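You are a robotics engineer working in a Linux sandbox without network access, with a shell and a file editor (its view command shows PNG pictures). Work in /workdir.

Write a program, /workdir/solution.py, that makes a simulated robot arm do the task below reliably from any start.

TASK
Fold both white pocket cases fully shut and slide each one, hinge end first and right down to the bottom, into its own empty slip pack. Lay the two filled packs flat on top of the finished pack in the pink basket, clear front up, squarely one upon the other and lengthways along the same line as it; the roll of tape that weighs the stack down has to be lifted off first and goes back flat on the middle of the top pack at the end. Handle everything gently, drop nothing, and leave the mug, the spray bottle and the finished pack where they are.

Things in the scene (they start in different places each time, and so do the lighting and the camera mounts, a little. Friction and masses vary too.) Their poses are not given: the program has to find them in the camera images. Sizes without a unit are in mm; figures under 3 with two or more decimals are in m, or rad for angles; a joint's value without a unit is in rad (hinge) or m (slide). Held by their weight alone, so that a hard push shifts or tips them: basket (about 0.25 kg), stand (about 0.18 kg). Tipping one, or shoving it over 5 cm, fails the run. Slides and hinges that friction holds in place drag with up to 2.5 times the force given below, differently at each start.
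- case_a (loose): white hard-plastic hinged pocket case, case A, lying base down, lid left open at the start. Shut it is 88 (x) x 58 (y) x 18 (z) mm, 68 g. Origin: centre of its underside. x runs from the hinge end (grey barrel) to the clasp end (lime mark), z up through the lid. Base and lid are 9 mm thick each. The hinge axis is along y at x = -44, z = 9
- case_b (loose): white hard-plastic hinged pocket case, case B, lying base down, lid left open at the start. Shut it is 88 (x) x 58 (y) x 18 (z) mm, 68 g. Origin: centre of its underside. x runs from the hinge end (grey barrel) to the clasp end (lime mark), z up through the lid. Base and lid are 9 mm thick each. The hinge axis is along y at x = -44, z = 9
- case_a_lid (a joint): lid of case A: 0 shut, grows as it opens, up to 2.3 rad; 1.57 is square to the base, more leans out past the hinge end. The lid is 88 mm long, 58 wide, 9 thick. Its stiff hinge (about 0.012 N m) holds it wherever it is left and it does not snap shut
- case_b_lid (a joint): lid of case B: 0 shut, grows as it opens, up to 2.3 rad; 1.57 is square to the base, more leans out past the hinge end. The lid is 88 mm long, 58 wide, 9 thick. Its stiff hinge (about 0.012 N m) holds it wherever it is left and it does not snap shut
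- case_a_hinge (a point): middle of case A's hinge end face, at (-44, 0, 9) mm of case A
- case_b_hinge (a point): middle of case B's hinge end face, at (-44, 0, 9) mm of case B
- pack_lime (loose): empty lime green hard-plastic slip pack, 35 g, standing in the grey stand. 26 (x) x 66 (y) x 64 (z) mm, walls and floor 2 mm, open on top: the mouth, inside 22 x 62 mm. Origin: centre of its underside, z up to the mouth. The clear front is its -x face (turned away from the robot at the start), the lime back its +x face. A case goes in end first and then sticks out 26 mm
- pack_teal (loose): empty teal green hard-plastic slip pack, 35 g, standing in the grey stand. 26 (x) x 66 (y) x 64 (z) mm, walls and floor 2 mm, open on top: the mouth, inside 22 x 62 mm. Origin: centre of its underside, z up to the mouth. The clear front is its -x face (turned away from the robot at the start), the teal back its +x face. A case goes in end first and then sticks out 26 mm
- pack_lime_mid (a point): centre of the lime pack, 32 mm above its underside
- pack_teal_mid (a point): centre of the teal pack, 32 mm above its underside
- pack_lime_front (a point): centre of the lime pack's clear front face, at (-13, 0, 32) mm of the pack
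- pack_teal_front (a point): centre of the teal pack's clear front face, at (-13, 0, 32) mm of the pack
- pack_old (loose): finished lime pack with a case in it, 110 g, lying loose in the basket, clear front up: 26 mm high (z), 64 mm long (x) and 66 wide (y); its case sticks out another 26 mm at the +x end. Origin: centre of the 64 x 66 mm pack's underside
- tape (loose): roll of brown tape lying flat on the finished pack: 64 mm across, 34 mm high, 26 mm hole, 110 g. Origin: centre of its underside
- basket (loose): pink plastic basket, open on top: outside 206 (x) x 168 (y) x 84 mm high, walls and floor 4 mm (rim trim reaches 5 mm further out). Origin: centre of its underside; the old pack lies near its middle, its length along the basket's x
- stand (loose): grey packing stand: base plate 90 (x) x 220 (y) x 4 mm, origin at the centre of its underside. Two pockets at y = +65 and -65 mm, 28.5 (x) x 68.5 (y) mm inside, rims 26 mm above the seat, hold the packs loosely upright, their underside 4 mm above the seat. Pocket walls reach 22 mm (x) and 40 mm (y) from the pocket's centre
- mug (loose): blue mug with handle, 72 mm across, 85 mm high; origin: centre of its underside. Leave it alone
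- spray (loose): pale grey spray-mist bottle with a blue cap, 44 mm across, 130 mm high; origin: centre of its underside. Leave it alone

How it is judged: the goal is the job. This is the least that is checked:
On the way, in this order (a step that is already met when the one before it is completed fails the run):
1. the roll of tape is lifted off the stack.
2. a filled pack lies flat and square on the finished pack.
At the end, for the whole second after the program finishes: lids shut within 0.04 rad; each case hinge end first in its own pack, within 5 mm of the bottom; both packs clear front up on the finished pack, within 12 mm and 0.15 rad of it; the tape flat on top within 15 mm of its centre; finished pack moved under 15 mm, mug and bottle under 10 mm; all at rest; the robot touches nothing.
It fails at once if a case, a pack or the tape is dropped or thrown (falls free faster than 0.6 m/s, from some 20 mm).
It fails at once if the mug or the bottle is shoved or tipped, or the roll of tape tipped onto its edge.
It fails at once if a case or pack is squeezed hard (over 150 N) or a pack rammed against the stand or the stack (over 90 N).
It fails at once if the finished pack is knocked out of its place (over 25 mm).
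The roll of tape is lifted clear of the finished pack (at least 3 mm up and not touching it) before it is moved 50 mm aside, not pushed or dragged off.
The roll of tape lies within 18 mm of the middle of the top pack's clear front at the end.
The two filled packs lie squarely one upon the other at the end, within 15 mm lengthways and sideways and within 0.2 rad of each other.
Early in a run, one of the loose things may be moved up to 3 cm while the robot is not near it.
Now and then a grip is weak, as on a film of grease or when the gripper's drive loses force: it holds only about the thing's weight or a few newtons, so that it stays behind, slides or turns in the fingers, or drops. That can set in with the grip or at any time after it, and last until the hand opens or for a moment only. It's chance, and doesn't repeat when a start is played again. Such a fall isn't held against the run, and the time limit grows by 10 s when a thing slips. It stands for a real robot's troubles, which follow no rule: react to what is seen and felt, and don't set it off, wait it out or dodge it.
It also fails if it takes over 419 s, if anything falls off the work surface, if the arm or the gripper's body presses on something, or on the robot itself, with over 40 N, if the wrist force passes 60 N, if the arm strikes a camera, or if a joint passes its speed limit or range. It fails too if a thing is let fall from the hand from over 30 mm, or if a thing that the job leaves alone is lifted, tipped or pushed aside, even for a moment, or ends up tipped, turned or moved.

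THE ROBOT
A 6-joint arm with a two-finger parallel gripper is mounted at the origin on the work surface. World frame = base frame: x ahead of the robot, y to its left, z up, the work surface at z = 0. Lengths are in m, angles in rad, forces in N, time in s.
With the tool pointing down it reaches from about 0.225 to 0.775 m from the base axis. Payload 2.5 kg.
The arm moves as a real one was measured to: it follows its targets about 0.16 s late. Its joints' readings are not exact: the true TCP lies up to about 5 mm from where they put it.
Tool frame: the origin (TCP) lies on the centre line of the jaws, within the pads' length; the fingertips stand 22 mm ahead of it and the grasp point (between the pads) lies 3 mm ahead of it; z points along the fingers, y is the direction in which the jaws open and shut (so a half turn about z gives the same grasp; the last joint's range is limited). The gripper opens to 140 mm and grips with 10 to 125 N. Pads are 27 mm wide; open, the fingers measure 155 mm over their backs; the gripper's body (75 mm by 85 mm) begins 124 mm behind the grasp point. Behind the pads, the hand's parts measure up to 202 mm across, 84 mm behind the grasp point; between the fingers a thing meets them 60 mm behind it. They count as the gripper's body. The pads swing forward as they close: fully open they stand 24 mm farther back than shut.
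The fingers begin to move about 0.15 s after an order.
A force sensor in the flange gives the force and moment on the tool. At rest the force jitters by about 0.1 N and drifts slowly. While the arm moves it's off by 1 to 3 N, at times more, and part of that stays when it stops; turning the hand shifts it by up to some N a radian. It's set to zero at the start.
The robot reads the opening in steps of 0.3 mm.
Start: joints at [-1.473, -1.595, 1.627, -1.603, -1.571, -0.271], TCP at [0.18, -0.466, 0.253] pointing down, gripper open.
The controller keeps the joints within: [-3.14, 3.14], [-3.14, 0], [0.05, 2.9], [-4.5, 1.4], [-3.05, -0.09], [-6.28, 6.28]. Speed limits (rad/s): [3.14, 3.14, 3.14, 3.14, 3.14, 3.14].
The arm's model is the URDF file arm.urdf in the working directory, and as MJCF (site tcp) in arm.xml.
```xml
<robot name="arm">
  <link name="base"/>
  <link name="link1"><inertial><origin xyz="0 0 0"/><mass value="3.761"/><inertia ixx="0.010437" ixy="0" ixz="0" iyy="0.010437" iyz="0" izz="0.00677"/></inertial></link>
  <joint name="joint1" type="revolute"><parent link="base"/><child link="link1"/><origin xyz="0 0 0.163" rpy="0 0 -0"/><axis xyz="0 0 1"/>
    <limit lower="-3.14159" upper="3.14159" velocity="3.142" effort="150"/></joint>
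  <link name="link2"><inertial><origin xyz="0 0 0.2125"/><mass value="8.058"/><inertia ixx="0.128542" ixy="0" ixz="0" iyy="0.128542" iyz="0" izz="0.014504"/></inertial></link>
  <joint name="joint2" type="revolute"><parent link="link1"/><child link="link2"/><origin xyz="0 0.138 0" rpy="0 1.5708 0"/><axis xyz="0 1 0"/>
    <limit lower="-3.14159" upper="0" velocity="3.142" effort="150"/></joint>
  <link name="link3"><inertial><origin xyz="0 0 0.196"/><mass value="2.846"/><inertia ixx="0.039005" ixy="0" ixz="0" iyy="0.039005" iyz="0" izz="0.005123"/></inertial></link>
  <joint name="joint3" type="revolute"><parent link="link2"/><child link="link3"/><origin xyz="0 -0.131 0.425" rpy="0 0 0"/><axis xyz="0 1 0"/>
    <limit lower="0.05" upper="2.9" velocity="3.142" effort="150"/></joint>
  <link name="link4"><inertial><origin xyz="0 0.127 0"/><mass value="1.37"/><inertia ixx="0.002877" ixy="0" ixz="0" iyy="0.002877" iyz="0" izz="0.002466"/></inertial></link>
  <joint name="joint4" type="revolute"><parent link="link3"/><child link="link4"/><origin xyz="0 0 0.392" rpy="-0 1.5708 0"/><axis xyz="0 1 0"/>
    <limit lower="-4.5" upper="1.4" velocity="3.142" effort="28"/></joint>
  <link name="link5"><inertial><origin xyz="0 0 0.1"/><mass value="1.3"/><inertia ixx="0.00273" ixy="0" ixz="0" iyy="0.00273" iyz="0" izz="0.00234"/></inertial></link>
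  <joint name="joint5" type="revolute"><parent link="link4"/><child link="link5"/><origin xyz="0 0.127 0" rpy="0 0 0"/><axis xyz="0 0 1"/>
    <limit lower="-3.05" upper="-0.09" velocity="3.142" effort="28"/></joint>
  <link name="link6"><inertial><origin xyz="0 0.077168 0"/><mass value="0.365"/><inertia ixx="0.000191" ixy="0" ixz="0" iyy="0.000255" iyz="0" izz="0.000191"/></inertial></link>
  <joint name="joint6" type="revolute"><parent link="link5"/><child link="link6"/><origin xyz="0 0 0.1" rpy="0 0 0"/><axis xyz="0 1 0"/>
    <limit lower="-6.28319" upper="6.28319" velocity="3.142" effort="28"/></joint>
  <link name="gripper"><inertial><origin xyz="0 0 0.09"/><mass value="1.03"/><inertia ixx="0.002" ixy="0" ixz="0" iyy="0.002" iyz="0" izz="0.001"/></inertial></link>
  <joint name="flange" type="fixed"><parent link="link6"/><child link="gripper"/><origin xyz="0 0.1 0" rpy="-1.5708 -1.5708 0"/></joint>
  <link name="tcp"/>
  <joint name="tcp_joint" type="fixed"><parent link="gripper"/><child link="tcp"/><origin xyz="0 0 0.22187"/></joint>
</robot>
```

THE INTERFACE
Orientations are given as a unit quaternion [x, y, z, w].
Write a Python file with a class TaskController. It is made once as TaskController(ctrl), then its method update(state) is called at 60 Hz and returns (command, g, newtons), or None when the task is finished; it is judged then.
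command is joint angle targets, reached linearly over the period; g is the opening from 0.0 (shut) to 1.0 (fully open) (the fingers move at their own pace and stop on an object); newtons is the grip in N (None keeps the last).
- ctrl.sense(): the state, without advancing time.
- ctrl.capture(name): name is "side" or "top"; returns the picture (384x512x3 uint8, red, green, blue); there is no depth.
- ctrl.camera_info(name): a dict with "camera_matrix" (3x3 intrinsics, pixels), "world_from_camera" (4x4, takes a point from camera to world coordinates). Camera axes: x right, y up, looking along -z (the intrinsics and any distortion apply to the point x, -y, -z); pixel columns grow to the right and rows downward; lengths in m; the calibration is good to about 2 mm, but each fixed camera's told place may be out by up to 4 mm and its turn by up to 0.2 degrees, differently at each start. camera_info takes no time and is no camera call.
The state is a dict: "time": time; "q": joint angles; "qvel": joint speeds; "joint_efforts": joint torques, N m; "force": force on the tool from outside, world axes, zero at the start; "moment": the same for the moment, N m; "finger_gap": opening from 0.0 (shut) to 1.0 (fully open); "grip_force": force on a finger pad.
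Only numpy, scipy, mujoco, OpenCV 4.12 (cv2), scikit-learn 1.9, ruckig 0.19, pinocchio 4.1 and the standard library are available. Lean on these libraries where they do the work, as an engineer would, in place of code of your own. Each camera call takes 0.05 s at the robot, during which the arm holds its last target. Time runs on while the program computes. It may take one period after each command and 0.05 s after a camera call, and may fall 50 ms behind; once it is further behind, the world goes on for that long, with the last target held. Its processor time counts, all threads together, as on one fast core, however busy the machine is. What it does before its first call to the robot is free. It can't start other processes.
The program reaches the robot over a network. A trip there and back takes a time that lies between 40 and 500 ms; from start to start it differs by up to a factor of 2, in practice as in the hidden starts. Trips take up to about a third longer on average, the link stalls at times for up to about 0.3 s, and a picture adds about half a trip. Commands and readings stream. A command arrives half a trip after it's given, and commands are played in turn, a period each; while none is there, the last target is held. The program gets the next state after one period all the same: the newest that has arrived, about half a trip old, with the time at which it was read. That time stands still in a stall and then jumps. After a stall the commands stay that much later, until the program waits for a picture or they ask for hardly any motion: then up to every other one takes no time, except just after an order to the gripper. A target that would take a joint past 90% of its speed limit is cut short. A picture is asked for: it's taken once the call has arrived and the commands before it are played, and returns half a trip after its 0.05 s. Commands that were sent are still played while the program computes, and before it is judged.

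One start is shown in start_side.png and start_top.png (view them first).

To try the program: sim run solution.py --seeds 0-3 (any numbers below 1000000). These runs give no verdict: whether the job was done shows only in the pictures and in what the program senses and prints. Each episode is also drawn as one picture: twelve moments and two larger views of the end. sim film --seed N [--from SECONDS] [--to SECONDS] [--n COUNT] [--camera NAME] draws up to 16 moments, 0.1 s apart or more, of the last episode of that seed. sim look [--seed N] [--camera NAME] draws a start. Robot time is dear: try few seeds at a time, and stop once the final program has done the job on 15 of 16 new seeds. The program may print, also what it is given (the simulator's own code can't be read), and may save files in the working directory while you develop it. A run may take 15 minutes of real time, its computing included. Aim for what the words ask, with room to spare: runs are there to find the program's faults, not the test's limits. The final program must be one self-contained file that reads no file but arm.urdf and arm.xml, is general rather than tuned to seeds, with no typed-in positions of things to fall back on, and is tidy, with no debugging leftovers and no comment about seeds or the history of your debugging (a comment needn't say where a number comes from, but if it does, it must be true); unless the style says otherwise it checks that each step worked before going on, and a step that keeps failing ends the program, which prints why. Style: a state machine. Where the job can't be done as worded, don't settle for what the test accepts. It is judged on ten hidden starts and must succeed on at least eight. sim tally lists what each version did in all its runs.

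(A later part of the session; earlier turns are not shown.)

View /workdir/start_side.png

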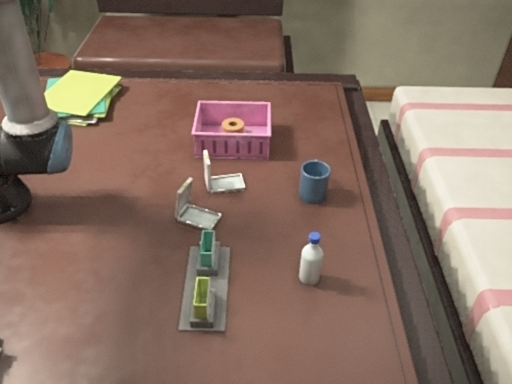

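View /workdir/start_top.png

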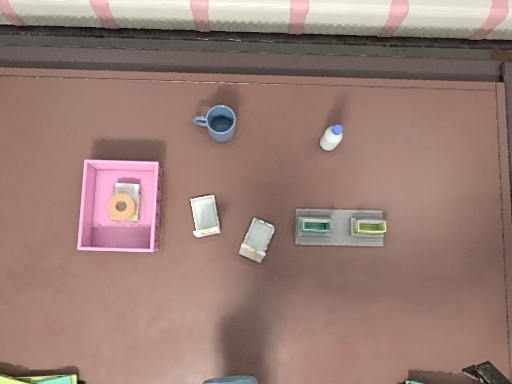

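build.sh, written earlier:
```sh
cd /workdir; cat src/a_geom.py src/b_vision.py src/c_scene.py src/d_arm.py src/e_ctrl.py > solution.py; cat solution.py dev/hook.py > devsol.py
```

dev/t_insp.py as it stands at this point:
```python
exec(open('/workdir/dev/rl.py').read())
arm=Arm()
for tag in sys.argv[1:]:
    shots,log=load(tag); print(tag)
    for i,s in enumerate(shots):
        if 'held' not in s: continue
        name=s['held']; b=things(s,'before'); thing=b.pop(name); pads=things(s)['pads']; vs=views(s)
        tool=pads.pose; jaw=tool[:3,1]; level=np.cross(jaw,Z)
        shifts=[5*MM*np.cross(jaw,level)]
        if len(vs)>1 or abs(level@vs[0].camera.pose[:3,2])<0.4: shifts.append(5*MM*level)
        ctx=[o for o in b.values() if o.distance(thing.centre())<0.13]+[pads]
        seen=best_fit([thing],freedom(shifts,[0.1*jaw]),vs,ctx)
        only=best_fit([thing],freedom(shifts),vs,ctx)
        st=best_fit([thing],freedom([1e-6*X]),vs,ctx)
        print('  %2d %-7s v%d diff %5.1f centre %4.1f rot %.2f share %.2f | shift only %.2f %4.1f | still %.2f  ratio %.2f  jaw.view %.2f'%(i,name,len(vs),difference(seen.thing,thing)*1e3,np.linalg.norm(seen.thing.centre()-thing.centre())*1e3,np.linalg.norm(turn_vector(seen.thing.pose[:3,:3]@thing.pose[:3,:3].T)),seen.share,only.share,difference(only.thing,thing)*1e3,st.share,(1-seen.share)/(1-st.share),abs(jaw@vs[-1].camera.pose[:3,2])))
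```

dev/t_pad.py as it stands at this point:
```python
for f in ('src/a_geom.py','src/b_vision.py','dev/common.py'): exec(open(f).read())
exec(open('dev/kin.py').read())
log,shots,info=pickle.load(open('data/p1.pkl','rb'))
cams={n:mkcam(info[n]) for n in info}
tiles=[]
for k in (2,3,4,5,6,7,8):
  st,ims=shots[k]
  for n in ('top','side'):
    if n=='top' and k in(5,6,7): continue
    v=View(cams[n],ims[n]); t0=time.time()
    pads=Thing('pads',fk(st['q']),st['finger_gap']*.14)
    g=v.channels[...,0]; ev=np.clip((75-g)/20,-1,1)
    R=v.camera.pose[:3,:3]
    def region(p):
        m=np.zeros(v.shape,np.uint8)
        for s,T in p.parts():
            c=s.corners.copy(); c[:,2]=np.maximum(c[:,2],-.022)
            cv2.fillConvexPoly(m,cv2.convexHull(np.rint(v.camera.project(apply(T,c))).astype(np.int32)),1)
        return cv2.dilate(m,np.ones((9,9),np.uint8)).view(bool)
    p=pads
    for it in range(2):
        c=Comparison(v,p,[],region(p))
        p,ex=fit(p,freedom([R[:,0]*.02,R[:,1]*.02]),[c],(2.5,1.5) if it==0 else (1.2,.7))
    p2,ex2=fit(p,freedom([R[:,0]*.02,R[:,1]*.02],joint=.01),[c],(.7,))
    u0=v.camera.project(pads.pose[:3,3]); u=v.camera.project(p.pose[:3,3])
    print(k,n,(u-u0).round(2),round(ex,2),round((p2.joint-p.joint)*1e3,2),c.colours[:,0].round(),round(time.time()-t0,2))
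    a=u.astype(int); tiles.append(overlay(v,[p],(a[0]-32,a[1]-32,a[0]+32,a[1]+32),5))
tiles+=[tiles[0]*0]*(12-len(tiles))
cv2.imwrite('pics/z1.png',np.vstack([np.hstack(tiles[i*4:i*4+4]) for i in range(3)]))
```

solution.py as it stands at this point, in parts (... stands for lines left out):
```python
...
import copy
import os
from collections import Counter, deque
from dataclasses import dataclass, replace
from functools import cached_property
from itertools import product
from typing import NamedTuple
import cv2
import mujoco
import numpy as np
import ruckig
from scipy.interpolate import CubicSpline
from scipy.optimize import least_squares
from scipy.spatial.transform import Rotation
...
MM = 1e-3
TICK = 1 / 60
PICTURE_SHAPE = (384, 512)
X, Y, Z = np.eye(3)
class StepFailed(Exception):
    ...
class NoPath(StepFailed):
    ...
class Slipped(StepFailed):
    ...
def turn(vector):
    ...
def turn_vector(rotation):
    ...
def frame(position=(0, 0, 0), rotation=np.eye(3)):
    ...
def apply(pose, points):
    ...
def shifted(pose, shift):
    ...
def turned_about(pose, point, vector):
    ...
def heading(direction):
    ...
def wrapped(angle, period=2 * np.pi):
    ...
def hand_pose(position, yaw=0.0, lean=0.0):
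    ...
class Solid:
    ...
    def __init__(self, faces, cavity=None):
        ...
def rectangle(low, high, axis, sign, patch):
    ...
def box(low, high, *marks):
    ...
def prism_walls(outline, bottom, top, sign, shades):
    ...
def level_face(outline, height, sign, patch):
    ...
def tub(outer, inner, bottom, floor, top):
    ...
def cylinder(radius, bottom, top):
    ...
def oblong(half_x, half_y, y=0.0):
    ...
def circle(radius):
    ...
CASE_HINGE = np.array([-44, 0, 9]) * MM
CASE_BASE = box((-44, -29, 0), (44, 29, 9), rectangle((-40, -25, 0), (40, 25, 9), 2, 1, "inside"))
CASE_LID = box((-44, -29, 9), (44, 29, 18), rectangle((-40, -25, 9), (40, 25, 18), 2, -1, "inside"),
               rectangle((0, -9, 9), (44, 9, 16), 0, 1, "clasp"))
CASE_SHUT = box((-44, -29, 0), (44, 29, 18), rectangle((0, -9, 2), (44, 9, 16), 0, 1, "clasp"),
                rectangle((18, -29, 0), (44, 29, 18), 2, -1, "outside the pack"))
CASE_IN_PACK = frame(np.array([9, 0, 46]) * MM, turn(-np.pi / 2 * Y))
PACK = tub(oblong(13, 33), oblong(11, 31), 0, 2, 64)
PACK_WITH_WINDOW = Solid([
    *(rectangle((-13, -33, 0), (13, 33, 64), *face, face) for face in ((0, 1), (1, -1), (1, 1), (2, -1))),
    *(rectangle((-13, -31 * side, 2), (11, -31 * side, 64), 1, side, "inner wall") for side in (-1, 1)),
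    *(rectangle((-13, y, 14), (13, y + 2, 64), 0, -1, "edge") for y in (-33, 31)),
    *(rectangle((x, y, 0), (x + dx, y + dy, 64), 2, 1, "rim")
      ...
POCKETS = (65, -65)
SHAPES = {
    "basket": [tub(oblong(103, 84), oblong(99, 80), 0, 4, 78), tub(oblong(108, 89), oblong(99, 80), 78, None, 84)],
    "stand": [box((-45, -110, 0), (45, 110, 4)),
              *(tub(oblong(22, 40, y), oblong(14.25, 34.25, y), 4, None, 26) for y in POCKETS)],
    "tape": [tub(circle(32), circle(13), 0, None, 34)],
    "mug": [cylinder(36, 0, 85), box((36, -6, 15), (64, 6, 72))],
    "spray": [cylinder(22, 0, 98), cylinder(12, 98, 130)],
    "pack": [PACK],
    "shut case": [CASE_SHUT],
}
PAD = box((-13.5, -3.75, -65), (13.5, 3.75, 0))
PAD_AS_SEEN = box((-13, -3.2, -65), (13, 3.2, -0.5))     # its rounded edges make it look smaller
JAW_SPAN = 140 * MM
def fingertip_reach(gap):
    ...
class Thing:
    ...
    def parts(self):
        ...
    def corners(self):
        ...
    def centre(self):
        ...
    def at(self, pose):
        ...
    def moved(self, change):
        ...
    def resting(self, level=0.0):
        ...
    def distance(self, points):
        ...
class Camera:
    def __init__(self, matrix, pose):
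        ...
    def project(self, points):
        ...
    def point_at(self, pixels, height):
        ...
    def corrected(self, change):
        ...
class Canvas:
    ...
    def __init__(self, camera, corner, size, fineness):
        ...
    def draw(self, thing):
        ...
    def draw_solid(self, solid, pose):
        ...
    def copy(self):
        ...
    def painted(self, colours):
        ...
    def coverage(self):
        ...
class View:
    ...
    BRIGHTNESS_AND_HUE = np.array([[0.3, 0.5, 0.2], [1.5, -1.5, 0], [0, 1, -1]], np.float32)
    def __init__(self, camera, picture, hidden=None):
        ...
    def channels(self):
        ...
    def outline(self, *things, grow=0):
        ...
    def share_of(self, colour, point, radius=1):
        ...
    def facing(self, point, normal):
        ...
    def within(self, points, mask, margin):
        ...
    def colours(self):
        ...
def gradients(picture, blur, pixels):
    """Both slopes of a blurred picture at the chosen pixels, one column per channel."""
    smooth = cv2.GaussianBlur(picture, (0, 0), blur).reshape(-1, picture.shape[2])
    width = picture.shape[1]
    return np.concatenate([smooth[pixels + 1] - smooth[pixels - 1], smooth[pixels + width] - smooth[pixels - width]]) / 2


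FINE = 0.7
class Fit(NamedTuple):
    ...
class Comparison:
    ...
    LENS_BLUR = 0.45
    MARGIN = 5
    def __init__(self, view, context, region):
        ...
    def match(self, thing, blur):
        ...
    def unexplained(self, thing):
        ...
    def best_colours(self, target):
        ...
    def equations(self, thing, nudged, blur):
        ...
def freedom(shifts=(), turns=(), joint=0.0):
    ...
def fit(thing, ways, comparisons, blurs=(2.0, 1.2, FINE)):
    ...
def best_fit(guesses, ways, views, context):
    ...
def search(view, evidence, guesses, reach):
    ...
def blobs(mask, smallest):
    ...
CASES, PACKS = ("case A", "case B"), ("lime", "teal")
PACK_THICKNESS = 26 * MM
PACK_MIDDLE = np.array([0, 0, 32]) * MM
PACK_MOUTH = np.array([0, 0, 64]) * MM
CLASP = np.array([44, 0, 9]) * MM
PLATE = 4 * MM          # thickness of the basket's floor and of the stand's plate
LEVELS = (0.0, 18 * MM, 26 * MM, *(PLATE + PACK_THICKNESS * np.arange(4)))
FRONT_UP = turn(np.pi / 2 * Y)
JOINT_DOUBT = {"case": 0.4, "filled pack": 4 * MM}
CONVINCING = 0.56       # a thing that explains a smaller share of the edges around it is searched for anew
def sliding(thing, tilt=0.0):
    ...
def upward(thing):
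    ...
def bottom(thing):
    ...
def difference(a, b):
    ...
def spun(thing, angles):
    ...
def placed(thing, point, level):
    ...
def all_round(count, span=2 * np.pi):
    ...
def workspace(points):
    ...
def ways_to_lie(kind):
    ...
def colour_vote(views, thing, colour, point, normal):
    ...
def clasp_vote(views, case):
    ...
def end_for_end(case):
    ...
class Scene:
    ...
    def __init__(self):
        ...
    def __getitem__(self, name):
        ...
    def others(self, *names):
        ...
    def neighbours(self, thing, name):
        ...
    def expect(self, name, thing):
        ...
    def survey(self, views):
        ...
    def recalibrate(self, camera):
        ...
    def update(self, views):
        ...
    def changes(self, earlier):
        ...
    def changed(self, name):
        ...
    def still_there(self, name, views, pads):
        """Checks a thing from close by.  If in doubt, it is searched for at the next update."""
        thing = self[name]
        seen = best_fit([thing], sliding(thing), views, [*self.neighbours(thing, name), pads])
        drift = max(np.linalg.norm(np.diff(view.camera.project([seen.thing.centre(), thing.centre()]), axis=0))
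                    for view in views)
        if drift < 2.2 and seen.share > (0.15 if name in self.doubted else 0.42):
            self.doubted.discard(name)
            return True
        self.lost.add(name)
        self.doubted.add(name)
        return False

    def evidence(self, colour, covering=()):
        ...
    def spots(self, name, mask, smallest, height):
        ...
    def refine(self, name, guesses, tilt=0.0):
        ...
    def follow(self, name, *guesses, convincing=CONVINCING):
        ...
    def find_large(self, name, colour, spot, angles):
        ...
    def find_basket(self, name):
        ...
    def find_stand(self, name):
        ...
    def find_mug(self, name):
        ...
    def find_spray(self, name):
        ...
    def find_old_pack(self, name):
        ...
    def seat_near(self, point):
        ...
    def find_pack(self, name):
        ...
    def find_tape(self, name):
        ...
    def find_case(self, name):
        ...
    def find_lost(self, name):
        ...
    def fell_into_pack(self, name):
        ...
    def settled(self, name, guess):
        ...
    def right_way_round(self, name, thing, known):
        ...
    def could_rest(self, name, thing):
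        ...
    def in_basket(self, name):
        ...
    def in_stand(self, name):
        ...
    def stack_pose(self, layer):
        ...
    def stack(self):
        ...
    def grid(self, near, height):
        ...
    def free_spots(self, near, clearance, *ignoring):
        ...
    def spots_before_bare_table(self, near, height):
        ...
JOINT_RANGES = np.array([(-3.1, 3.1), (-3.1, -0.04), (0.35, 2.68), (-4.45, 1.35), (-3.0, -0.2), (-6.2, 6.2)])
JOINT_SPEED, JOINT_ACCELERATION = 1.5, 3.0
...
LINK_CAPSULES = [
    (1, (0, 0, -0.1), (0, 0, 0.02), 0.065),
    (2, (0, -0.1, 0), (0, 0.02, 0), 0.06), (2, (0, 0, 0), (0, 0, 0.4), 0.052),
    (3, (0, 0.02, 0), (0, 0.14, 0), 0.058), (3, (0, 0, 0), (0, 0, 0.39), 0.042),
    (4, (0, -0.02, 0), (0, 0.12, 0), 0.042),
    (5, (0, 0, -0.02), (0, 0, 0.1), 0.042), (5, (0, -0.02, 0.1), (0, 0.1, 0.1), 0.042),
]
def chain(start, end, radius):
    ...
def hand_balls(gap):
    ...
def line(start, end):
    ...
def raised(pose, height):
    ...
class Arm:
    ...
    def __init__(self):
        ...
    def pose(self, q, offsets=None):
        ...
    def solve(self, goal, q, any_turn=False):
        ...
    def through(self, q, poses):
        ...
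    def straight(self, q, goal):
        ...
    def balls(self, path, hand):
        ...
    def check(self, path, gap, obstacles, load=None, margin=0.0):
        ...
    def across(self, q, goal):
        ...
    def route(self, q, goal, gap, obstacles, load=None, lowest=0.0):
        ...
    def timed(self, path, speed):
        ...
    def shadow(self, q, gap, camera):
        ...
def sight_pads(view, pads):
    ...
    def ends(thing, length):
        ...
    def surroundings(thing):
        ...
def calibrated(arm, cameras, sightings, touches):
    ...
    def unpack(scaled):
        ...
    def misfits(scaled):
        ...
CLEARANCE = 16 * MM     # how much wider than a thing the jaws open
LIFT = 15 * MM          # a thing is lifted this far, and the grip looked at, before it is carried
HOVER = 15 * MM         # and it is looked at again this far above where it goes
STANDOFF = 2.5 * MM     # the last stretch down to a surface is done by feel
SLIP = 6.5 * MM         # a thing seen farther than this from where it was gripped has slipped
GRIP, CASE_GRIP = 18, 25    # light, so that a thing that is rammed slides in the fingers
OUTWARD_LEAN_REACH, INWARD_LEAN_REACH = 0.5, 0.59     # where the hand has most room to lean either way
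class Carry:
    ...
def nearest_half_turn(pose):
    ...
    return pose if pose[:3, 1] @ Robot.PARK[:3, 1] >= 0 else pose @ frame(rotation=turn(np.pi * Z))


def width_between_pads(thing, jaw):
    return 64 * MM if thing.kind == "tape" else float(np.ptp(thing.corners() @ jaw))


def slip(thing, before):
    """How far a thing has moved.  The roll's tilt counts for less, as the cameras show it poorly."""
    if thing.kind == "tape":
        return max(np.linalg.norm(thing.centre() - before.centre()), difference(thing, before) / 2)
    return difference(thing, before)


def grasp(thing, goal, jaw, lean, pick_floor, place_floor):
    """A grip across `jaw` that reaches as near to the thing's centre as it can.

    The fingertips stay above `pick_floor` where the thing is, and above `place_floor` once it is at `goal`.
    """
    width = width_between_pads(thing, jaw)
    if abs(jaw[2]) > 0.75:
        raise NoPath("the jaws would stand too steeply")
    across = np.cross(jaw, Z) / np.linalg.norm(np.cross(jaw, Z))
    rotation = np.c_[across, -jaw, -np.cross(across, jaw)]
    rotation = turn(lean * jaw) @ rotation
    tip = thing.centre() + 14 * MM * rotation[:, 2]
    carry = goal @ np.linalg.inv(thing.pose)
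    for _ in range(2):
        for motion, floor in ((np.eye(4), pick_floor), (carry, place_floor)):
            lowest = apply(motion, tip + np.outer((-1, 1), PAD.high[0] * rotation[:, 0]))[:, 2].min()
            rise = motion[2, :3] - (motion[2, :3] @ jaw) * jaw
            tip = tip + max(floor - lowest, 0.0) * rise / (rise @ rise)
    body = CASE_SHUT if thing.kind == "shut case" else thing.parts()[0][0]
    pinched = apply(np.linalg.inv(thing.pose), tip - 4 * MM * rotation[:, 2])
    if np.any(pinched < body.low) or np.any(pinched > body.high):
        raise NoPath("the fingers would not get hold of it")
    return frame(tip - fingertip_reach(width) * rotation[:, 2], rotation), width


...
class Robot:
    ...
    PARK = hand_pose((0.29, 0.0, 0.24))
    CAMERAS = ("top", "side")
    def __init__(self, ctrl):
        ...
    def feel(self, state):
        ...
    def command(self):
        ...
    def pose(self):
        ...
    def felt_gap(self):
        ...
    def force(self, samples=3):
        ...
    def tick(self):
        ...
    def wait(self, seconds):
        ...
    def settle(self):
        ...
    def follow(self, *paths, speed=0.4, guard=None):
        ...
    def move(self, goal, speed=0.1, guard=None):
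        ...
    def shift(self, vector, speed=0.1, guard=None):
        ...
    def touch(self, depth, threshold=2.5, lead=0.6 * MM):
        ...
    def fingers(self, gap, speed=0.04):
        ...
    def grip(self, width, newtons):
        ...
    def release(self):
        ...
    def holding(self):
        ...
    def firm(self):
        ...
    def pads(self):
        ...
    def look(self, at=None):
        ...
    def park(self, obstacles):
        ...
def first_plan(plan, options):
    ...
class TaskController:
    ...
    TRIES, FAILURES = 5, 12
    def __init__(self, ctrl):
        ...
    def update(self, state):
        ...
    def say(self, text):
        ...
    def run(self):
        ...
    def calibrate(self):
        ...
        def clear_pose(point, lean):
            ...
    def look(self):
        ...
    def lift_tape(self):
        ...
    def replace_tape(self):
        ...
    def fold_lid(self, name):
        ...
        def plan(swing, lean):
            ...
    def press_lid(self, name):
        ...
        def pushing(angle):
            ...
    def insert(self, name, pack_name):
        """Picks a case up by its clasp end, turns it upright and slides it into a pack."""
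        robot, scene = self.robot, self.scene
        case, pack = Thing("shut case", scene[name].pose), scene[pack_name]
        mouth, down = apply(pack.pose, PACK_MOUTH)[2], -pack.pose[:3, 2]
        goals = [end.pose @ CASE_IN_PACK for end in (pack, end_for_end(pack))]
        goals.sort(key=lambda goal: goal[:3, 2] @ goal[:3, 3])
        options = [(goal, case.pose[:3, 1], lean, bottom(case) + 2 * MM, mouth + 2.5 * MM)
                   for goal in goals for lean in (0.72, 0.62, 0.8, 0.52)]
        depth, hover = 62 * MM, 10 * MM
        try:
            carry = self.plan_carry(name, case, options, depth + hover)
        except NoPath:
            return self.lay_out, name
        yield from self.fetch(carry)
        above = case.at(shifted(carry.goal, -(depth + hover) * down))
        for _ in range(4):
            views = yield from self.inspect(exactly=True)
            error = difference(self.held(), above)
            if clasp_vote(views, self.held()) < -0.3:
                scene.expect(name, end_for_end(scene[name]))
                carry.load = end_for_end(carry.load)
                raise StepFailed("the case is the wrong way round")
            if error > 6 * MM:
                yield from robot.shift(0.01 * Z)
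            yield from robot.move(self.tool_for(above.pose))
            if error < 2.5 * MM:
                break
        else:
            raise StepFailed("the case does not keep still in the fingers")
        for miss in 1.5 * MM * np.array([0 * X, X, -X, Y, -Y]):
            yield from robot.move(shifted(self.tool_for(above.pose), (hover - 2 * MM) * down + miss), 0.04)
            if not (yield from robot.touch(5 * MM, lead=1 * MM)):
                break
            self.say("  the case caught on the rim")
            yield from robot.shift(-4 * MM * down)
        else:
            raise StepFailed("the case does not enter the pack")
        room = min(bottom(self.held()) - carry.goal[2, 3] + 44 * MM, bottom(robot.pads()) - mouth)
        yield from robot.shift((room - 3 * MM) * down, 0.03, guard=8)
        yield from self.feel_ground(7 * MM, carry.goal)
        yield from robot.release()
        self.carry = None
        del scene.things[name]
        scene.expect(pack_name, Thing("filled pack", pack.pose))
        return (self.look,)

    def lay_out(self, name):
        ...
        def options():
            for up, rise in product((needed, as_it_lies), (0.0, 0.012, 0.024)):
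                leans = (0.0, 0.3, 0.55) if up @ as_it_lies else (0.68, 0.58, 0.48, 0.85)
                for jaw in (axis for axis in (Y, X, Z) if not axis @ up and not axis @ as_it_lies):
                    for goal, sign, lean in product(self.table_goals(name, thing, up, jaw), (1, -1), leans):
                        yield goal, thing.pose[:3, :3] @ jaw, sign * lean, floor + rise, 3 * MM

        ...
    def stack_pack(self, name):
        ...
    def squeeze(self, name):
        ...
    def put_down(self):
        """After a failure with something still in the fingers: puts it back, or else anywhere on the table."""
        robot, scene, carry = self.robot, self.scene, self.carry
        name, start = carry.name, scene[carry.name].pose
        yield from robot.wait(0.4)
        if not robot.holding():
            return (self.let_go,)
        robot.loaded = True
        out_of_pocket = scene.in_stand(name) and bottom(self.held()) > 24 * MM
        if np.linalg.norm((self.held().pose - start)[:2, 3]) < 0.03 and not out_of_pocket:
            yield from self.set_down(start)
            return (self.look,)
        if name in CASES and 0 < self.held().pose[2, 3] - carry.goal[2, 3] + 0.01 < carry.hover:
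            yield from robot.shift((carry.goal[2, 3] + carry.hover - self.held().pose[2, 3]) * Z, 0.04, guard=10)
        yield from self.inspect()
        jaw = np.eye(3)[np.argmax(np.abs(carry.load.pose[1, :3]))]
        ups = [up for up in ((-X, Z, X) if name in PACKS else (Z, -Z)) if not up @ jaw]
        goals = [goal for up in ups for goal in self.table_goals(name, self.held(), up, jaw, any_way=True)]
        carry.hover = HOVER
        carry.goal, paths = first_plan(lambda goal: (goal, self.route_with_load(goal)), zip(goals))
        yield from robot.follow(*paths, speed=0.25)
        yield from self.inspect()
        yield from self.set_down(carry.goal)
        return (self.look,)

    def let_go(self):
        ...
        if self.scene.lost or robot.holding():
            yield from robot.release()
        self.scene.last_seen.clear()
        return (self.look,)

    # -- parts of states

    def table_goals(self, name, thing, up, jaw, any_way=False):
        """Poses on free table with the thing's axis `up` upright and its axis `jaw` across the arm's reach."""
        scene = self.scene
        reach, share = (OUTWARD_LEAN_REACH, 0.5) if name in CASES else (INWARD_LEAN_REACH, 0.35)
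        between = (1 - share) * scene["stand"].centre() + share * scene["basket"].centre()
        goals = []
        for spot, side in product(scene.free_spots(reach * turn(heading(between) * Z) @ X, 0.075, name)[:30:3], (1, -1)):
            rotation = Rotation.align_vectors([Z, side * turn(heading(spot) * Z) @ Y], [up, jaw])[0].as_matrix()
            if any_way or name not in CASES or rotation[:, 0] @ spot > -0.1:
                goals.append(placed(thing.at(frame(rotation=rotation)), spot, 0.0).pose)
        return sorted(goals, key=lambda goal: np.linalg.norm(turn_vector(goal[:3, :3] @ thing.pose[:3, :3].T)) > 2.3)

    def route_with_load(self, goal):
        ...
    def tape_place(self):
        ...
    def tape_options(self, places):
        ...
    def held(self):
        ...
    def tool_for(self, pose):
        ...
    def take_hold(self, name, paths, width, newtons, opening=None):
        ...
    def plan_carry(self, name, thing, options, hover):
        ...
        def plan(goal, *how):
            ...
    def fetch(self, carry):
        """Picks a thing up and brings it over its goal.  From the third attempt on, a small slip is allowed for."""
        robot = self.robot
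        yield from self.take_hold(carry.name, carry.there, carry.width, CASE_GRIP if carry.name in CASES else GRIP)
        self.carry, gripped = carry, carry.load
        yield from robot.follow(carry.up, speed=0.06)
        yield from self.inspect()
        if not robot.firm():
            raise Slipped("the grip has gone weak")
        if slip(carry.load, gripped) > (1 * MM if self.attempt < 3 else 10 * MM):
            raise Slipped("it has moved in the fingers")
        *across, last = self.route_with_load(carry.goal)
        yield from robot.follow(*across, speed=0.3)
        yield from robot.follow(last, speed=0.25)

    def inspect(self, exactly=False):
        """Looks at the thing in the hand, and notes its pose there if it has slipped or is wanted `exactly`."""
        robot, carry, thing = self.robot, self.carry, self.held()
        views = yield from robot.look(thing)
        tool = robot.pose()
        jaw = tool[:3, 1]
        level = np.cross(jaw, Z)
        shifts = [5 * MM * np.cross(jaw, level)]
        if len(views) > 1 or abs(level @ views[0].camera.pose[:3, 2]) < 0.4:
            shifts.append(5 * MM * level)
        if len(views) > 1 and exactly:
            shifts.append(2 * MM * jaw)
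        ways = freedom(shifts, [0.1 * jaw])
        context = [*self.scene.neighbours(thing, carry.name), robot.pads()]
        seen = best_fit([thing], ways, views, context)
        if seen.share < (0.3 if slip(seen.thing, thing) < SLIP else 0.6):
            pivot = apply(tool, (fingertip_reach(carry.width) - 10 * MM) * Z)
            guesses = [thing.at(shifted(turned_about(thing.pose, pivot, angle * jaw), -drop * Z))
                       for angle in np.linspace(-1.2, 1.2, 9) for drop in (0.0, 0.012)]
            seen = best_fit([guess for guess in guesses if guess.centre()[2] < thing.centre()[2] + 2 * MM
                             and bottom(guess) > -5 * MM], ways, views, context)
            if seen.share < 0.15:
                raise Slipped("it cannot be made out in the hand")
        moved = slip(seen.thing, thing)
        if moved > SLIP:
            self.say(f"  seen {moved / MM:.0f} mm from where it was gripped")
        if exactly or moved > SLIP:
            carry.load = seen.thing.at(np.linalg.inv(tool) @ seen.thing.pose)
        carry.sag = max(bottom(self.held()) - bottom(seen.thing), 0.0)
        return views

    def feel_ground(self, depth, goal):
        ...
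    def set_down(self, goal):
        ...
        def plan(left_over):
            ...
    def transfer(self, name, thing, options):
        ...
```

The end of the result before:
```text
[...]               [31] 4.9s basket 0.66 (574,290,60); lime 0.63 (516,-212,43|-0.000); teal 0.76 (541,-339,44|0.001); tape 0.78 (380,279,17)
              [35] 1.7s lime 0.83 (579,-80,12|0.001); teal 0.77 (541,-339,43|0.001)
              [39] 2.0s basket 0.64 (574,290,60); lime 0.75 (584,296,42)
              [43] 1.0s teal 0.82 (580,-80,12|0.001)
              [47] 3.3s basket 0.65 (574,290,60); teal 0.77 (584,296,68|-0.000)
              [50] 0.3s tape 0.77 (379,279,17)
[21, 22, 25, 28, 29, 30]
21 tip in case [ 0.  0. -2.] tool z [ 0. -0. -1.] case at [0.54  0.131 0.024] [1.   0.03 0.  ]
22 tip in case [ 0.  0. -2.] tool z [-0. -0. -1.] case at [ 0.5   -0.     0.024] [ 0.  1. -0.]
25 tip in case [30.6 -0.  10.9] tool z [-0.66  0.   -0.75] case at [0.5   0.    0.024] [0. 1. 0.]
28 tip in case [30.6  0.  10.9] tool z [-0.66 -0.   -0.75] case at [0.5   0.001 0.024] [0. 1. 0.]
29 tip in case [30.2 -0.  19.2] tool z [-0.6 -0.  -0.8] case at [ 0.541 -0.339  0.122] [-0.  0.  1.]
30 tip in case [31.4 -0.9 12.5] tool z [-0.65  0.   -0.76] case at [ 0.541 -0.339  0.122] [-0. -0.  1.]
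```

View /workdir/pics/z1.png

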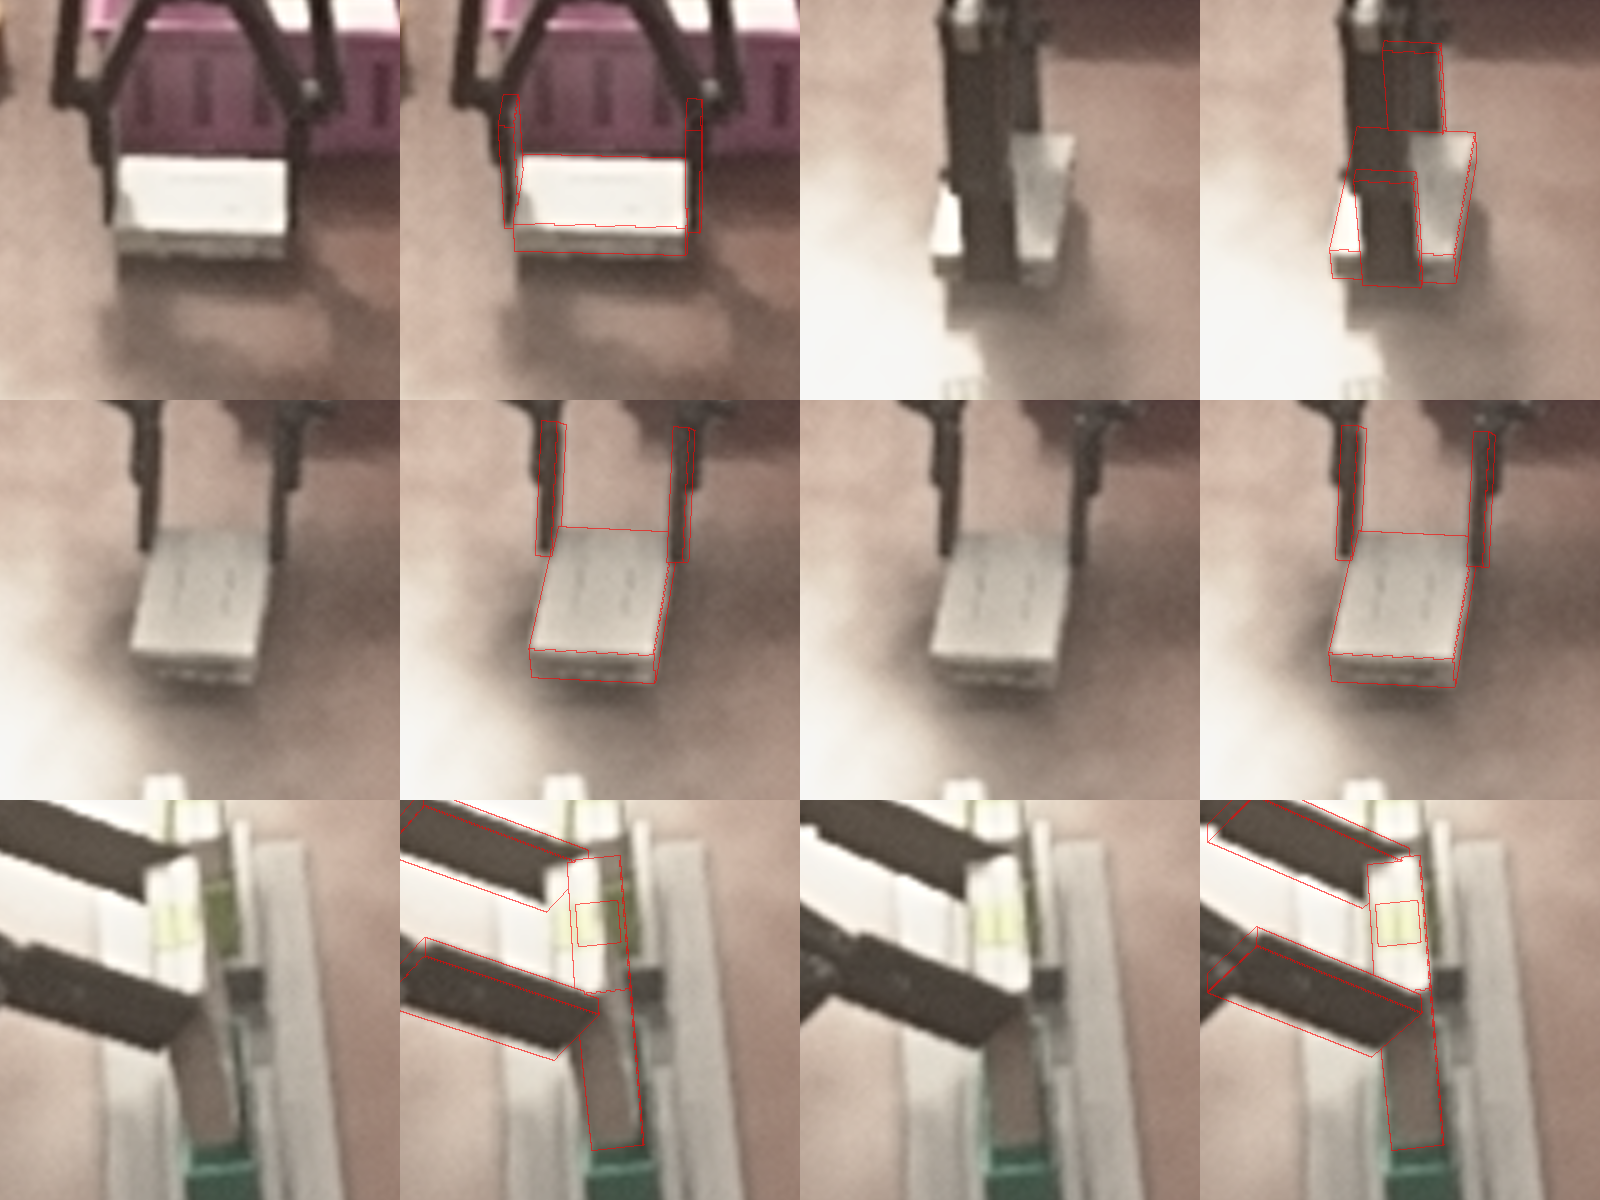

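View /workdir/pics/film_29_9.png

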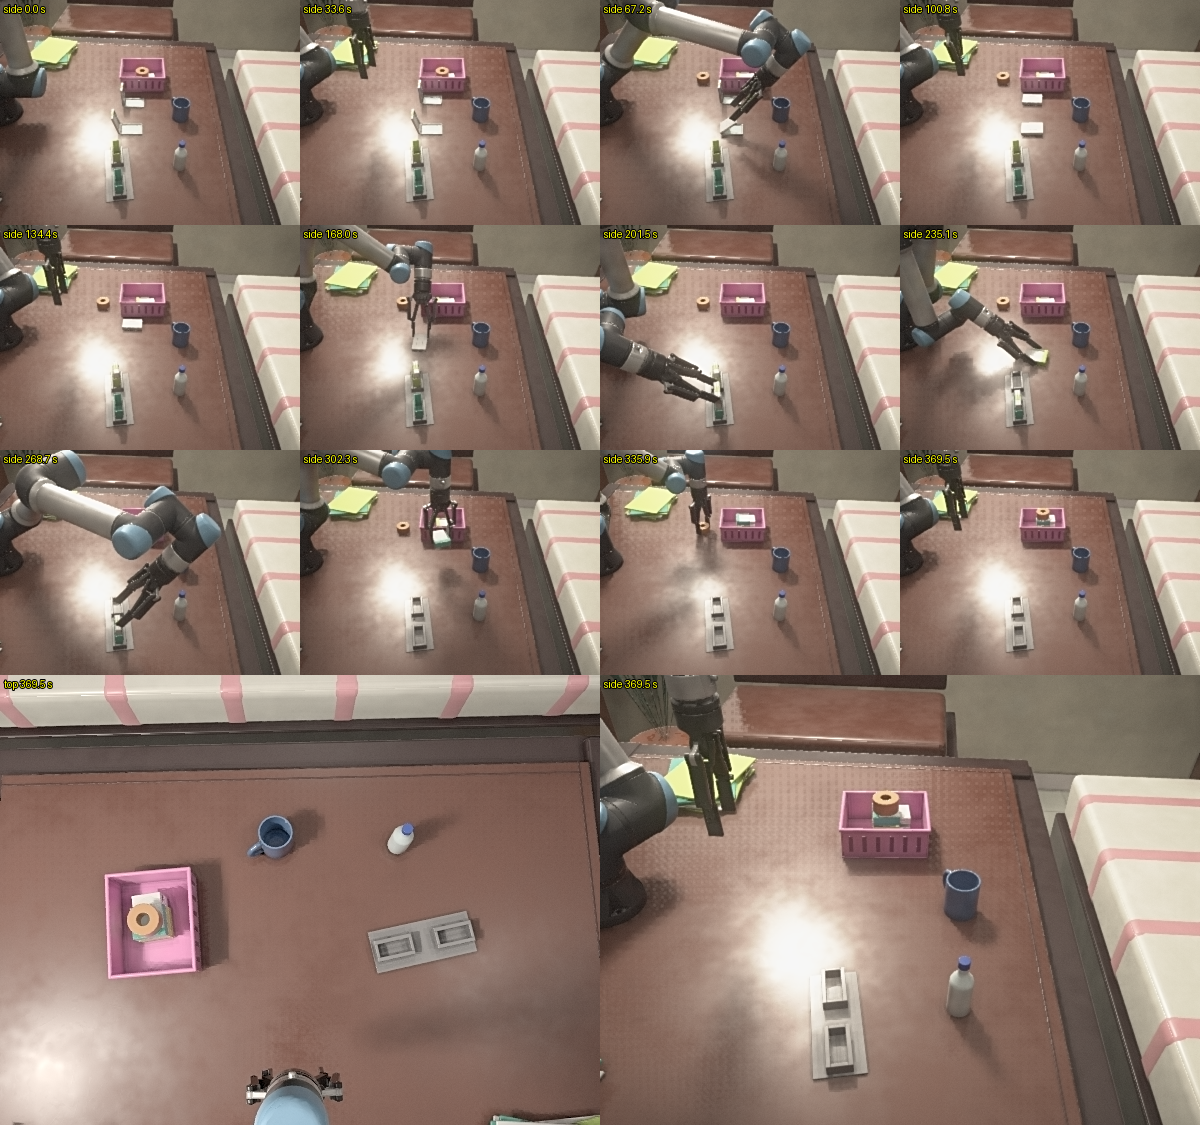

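```bash
cd /workdir && OMP_NUM_THREADS=1 python dev/t_insp.py 006874 | sed -n 1,14p; OMP_NUM_THREADS=1 python - <<'EOF'
exec(open('/workdir/dev/rl.py').read())
shots,log=load('006874'); tiles=[]
for i in (25,28):
    s=shots[i]; ts=things(s); b=things(s,'before')['case B']
    for v in views(s):
        v.picture=v.picture.copy(); v.picture[v.hidden,2]=150
        tiles+=[tile(v,[],b.centre(),36,7),tile(v,[b],b.centre(),36,7),tile(v,[ts['case B']],b.centre(),36,7)]
sheet(tiles[:6],3)
# why the first insertion plan failed
import solution as S
s=shots[19]; arm=Arm(); arm.offsets=s['off']
class C: pass
tc=TaskController.__new__(TaskController); tc.robot=C(); tc.robot.q=s['q']; tc.arm=arm; tc.scene=Scene(); tc.scene.things=things(s)
def fp(plan,options):
    for o in options:
        try: return plan(*o)
        except NoPath as p: print(p)
    raise NoPath('x')
S.first_plan=fp
try: print(next(tc.insert('case B','teal')))
except StopIteration as e: print(e)
print({n:t.centre().round(3) for n,t in tc.scene.things.items()})
EOF
```

View /workdir/pics/z1.png

```text
006874
   7 tape    v1 diff   0.6 centre  0.5 rot 0.00 share 0.83 | shift only 0.83  0.5 | still 0.82  ratio 0.96  jaw.view 0.03
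   8 tape    v1 diff   0.5 centre  0.2 rot 0.01 share 0.83 | shift only 0.84  0.4 | still 0.83  ratio 0.98  jaw.view 0.03
  17 case A  v2 diff   0.8 centre  0.1 rot 0.02 share 0.82 | shift only 0.82  0.3 | still 0.81  ratio 0.97  jaw.view 0.75
  18 case A  v2 diff   0.7 centre  0.6 rot 0.00 share 0.64 | shift only 0.64  0.6 | still 0.64  ratio 1.00  jaw.view 0.74
  21 case B  v1 diff   3.5 centre  2.7 rot 0.03 share 0.69 | shift only 0.67  2.6 | still 0.39  ratio 0.50  jaw.view 0.00
  22 case B  v1 diff   3.7 centre  3.3 rot 0.01 share 0.49 | shift only 0.49  3.3 | still 0.37  ratio 0.81  jaw.view 0.75
  25 case B  v2 diff   8.7 centre  5.3 rot 0.08 share 0.80 | shift only 0.78  1.8 | still 0.76  ratio 0.85  jaw.view 0.03
  28 case B  v2 diff   9.4 centre  5.8 rot 0.08 share 0.80 | shift only 0.78  1.9 | still 0.76  ratio 0.83  jaw.view 0.03
  29 case B  v2 diff   7.8 centre  4.4 rot 0.08 share 0.72 | shift only 0.56  7.6 | still 0.08  ratio 0.31  jaw.view 0.74
  30 case B  v2 diff   0.5 centre  0.4 rot 0.00 share 0.71 | shift only 0.71  0.4 | still 0.71  ratio 0.98  jaw.view 0.74
  33 lime    v2 diff   0.3 centre  0.2 rot 0.00 share 0.69 | shift only 0.69  0.4 | still 0.69  ratio 1.00  jaw.view 0.74
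  34 lime    v2 diff   3.5 centre  1.5 rot 0.04 share 0.72 | shift only 0.72  1.0 | still 0.71  ratio 0.95  jaw.view 0.74
  37 lime    v1 diff   0.9 centre  0.5 rot 0.01 share 0.66 | shift only 0.66  0.6 | still 0.65  ratio 0.97  jaw.view 0.74
the hand would touch the basket
the hand would touch the basket
the hand would touch the basket
the hand would touch the basket
the hand would touch the basket
the hand would touch the basket
the hand would touch the basket
the hand would touch the basket
(<bound method TaskController.lay_out of <solution.TaskController object at 0x7fcdbd137b60>>, 'case B')
{'basket': array([0.574, 0.29 , 0.06 ]), 'stand': array([ 0.528, -0.275,  0.011]), 'mug': array([0.745, 0.056, 0.043]), 'spray': array([ 0.744, -0.233,  0.081]), 'old': array([0.585, 0.296, 0.016]), 'lime': array([ 0.516, -0.212,  0.043]), 'teal': array([ 0.541, -0.339,  0.036]), 'tape': array([0.38 , 0.279, 0.017]), 'case B': array([0.54 , 0.131, 0.009])}
```

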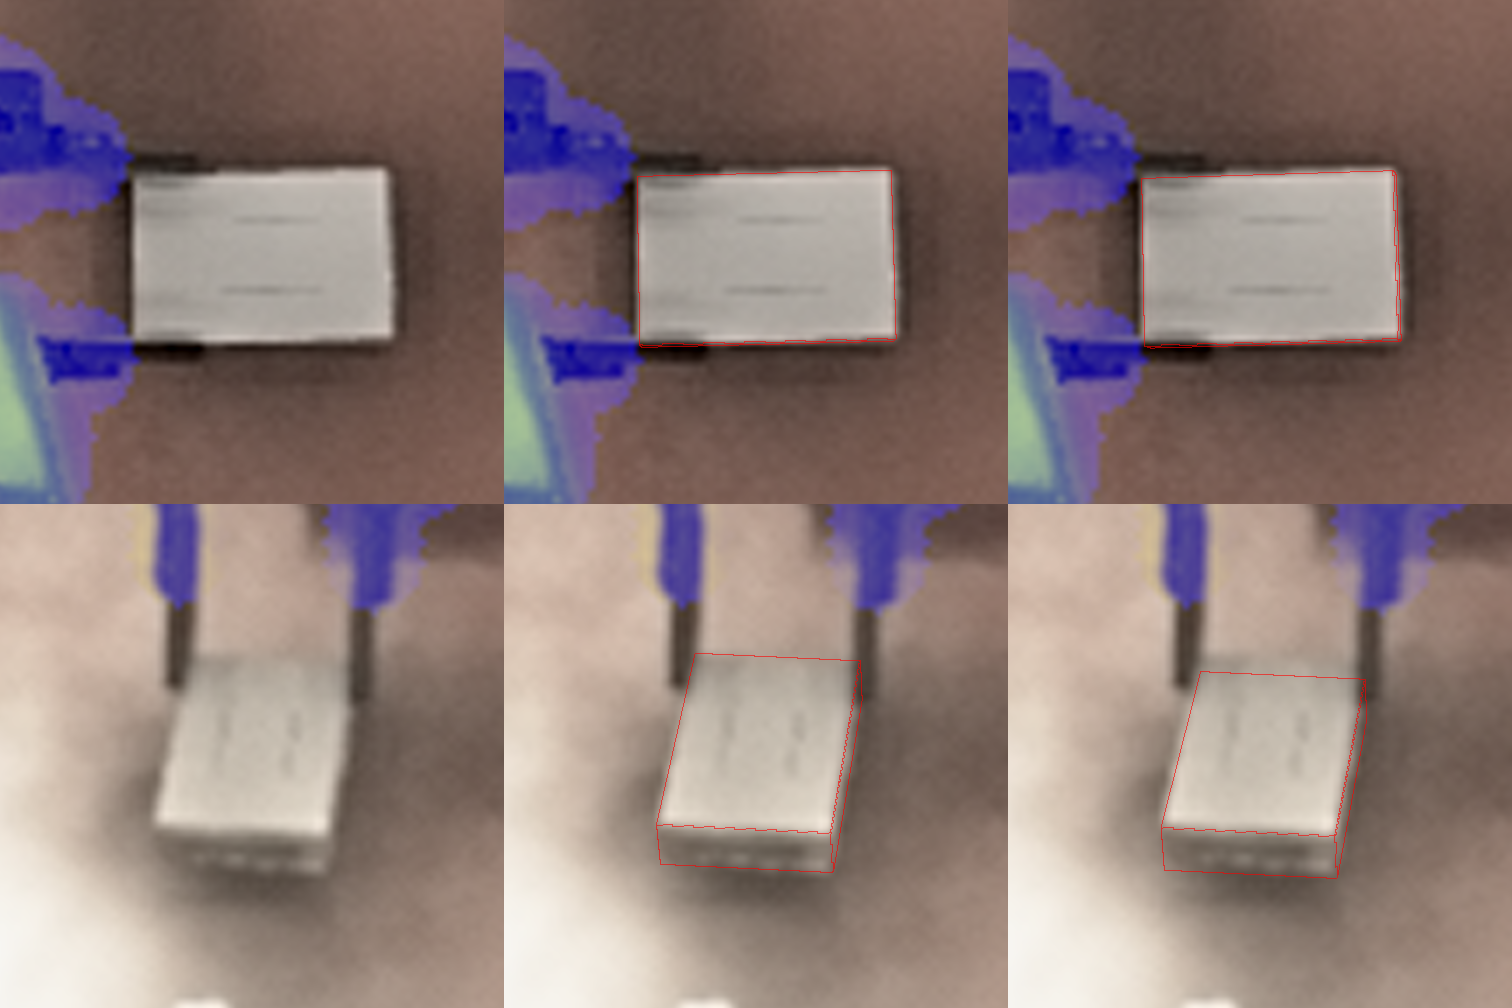

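```bash
cd /workdir && python - <<'EOF'
exec(open('dev/ed.py').read())
e='e_ctrl.py'
between(e,'def slip(thing, before):','def grasp(thing, goal','')
sub(e,'0.3 if slip(seen.thing, thing) < SLIP','0.3 if difference(seen.thing, thing) < SLIP')
sub(e,'''        moved = slip(seen.thing, thing)
        if moved > SLIP:''','''        moved = difference(seen.thing, thing)
        if moved > SLIP:
            unturned = best_fit([thing], freedom(shifts), views, context)
            if 1 - unturned.share < 1.25 * (1 - seen.share):    # a turn that explains so little is not real
                moved = difference(unturned.thing, thing)
        if moved > SLIP:''')
sub(e,'slip(carry.load, gripped)','difference(carry.load, gripped)')
sub(e,'''                    for goal, sign, lean in product(self.table_goals(name, thing, up, jaw), (1, -1), leans):
''','''                    goals = self.table_goals(name, thing, up, Y if up @ as_it_lies and not up @ Y else jaw)
                    for goal, sign, lean in product(goals, (1, -1), leans):
''')
sub(e,'def table_goals(self, name, thing, up, jaw, any_way=False):','def table_goals(self, name, thing, up, across, any_way=False):')
sub(e,'''upright and its axis `jaw` across the arm's reach."""''','''upright and its axis `across` square to the arm's reach."""''')
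sub(e,'''        for spot, side in product(scene.free_spots(reach * turn(heading(between) * Z) @ X, 0.075, name)[:30:3], (1, -1)):
            rotation = Rotation.align_vectors([Z, side * turn(heading(spot) * Z) @ Y], [up, jaw])[0].as_matrix()''','''        for spot, side in product(spots[:30:3], (1, -1)):
            rotation = Rotation.align_vectors([Z, side * turn(heading(spot) * Z) @ Y], [up, across])[0].as_matrix()''')
sub(e,'''        goals = []
        for spot, side''','''        spots, goals = scene.free_spots(reach * turn(heading(between) * Z) @ X, 0.075, name), []
        for spot, side''')
sub(e,'''        robot.loaded = True
        out_of_pocket''','''        if difference(self.held(), carry.load.at(start)) < 3 * MM:
            self.carry = None
            yield from robot.release()
            return (self.look,)
        robot.loaded = True
        out_of_pocket''')
sub(e,'''        """After a failure with something still in the fingers: puts it back, or else anywhere on the table."""''','''        """After a failure with something in the fingers: leaves it or puts it back, or else anywhere on the table."""''')
sub(e,'''(room - 3 * MM) * down, 0.03, guard=8)
        yield from self.feel_ground(7 * MM''','''(room - 3.5 * MM) * down, 0.03, guard=8)
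        yield from self.feel_ground(7.5 * MM''')
sub('c_scene.py','''        if drift < 2.2 and seen.share > (0.15 if name in self.doubted else 0.42):''','''        if drift < 2.2 and seen.share > (0.15 if name in self.doubted else 0.3 if self.in_stand(name) else 0.42):''')
EOF
sh build.sh; awk 'length>120{print FNR": "$0}' solution.py; grep -n -B3 -A3 "^def grasp" solution.py
```

```text
395:     return np.concatenate([smooth[pixels + 1] - smooth[pixels - 1], smooth[pixels + width] - smooth[pixels - width]]) / 2
969:     return [frame(start[:3, 3] + s * shift, turn(s * rotation) @ start[:3, :3]) for s in np.linspace(0, 1, count + 1)[1:]]
1487:             if np.linalg.norm(scene["tape"].pose[:3, 3] - self.tape_place()) > 7 * MM or upward(scene["tape"])[2] < 0.99:
1562:             return nearest_half_turn(hand_pose(contact - PAD.high[0] * along + fingertip_reach(0.0) * Z, heading(along)))
1200-    return 64 * MM if thing.kind == "tape" else float(np.ptp(thing.corners() @ jaw))
1201-
1202-
1203:def grasp(thing, goal, jaw, lean, pick_floor, place_floor):
1204-    """A grip across `jaw` that reaches as near to the thing's centre as it can.
1205-
1206-    The fingertips stay above `pick_floor` where the thing is, and above `place_floor` once it is at `goal`.
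```

```bash
cd /workdir && python - <<'EOF'
exec(open('dev/ed.py').read())
sub('b_vision.py','''    width = picture.shape[1]
    return np.concatenate([smooth[pixels + 1] - smooth[pixels - 1], smooth[pixels + width] - smooth[pixels - width]]) / 2''','''    return np.concatenate([smooth[pixels + step] - smooth[pixels - step] for step in (1, picture.shape[1])]) / 2''')
sub('d_arm.py','''    return [frame(start[:3, 3] + s * shift, turn(s * rotation) @ start[:3, :3]) for s in np.linspace(0, 1, count + 1)[1:]]''','''    return [frame(start[:3, 3] + s * shift, turn(s * rotation) @ start[:3, :3])
            for s in np.linspace(0, 1, count + 1)[1:]]''')
e='e_ctrl.py'
sub(e,'''            if np.linalg.norm(scene["tape"].pose[:3, 3] - self.tape_place()) > 7 * MM or upward(scene["tape"])[2] < 0.99:''','''            tape = scene["tape"]
            if np.linalg.norm(tape.pose[:3, 3] - self.tape_place()) > 7 * MM or upward(tape)[2] < 0.99:''')
sub(e,'''            return nearest_half_turn(hand_pose(contact - PAD.high[0] * along + fingertip_reach(0.0) * Z, heading(along)))''','''            tcp = contact - PAD.high[0] * along + fingertip_reach(0.0) * Z
            return nearest_half_turn(hand_pose(tcp, heading(along)))''')
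EOF
sh build.sh; awk 'length>120{print FNR": "$0}' solution.py; python - <<'EOF'
import ast,re,collections
src=open('/workdir/solution.py').read(); t=ast.parse(src)
words=collections.Counter(re.findall(r'[A-Za-z_]\w*',src))
names=set()
for n in ast.walk(t):
    if isinstance(n,(ast.FunctionDef,ast.ClassDef)): names.add(n.name)
    if isinstance(n,ast.Name) and isinstance(n.ctx,ast.Store): names.add(n.id)
    if isinstance(n,ast.Attribute) and isinstance(n.ctx,ast.Store): names.add(n.attr)
    if isinstance(n,ast.alias): names.add((n.asname or n.name).split('.')[0])
print([n for n in names if words[n]<2])
for f in ast.walk(t):
    if isinstance(f,ast.FunctionDef):
        st={n.id for n in ast.walk(f) if isinstance(n,ast.Name) and isinstance(n.ctx,ast.Store)}|{a.arg for a in f.args.args}
        ld={n.id for n in ast.walk(f) if isinstance(n,ast.Name) and isinstance(n.ctx,ast.Load)}
        u=st-ld-{'_','self'}
        if u: print(f.name,u)
print(len(src.splitlines()))
EOF
grep -n "#" solution.py | grep -v "# --" ; time OMP_NUM_THREADS=1 python dev/mysim.py 12-19
```

```text
['TaskController', 'max_jerk', 'target_position', 'current_position', 'max_velocity', '__getitem__']
1881
185:PAD_AS_SEEN = box((-13, -3.2, -65), (13, 3.2, -0.5))     # its rounded edges make it look smaller
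533:PLATE = 4 * MM          # thickness of the basket's floor and of the stand's plate
537:CONVINCING = 0.56       # a thing that explains a smaller share of the edges around it is searched for anew
935:# Capsules around the links: link, the two ends in its frame, radius.
1169:CLEARANCE = 16 * MM     # how much wider than a thing the jaws open
1170:LIFT = 15 * MM          # a thing is lifted this far, and the grip looked at, before it is carried
1171:HOVER = 15 * MM         # and it is looked at again this far above where it goes
1172:STANDOFF = 2.5 * MM     # the last stretch down to a surface is done by feel
1173:SLIP = 6.5 * MM         # a thing seen farther than this from where it was gripped has slipped
1174:GRIP, CASE_GRIP = 18, 25    # light, so that a thing that is rammed slides in the fingers
1175:OUTWARD_LEAN_REACH, INWARD_LEAN_REACH = 0.5, 0.59     # where the hand has most room to lean either way
1839:            if 1 - unturned.share < 1.25 * (1 - seen.share):    # a turn that explains so little is not real
12 OK (6.0, 1.7, 99.0, 0.7) t=285 F=14  ["'lay out lime' failed: it slid out of the fingers"]
13 OK (4.0, 2.3, 0.4, 0.9) t=273 F=14  ["'insert case A lime' failed: it slid out of the fingers"]
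14 OK (4.0, 5.6, 0.15, 2.7) t=263 F=14  []
15 OK (9.0, 1.8, 99.0, 1.1) t=259 F=15  []
16 OK (9.0, 1.8, 0.4, 0.4) t=262 F=14  []
17 OK (10.0, 0.0, 99.0, 1.2) t=264 F=14  []
18 ['lime off', 'tape'] (7.0, 6.8, 99.0, 0.7) t=286 F=14  ["'stack pack lime' failed: it has moved in the fingers", "'stack pack lime' failed: it has moved in the fingers", "'stack pack lime' failed: it has moved in the fingers"]
19 ['force 89 at 159'] (6.0, 6.4, 0.4, 0.6) t=275 F=89  ["'lay out lime' failed: it slid out of the fingers"]

real	2m50.766s
user	10m34.835s
sys	0m2.226s
```

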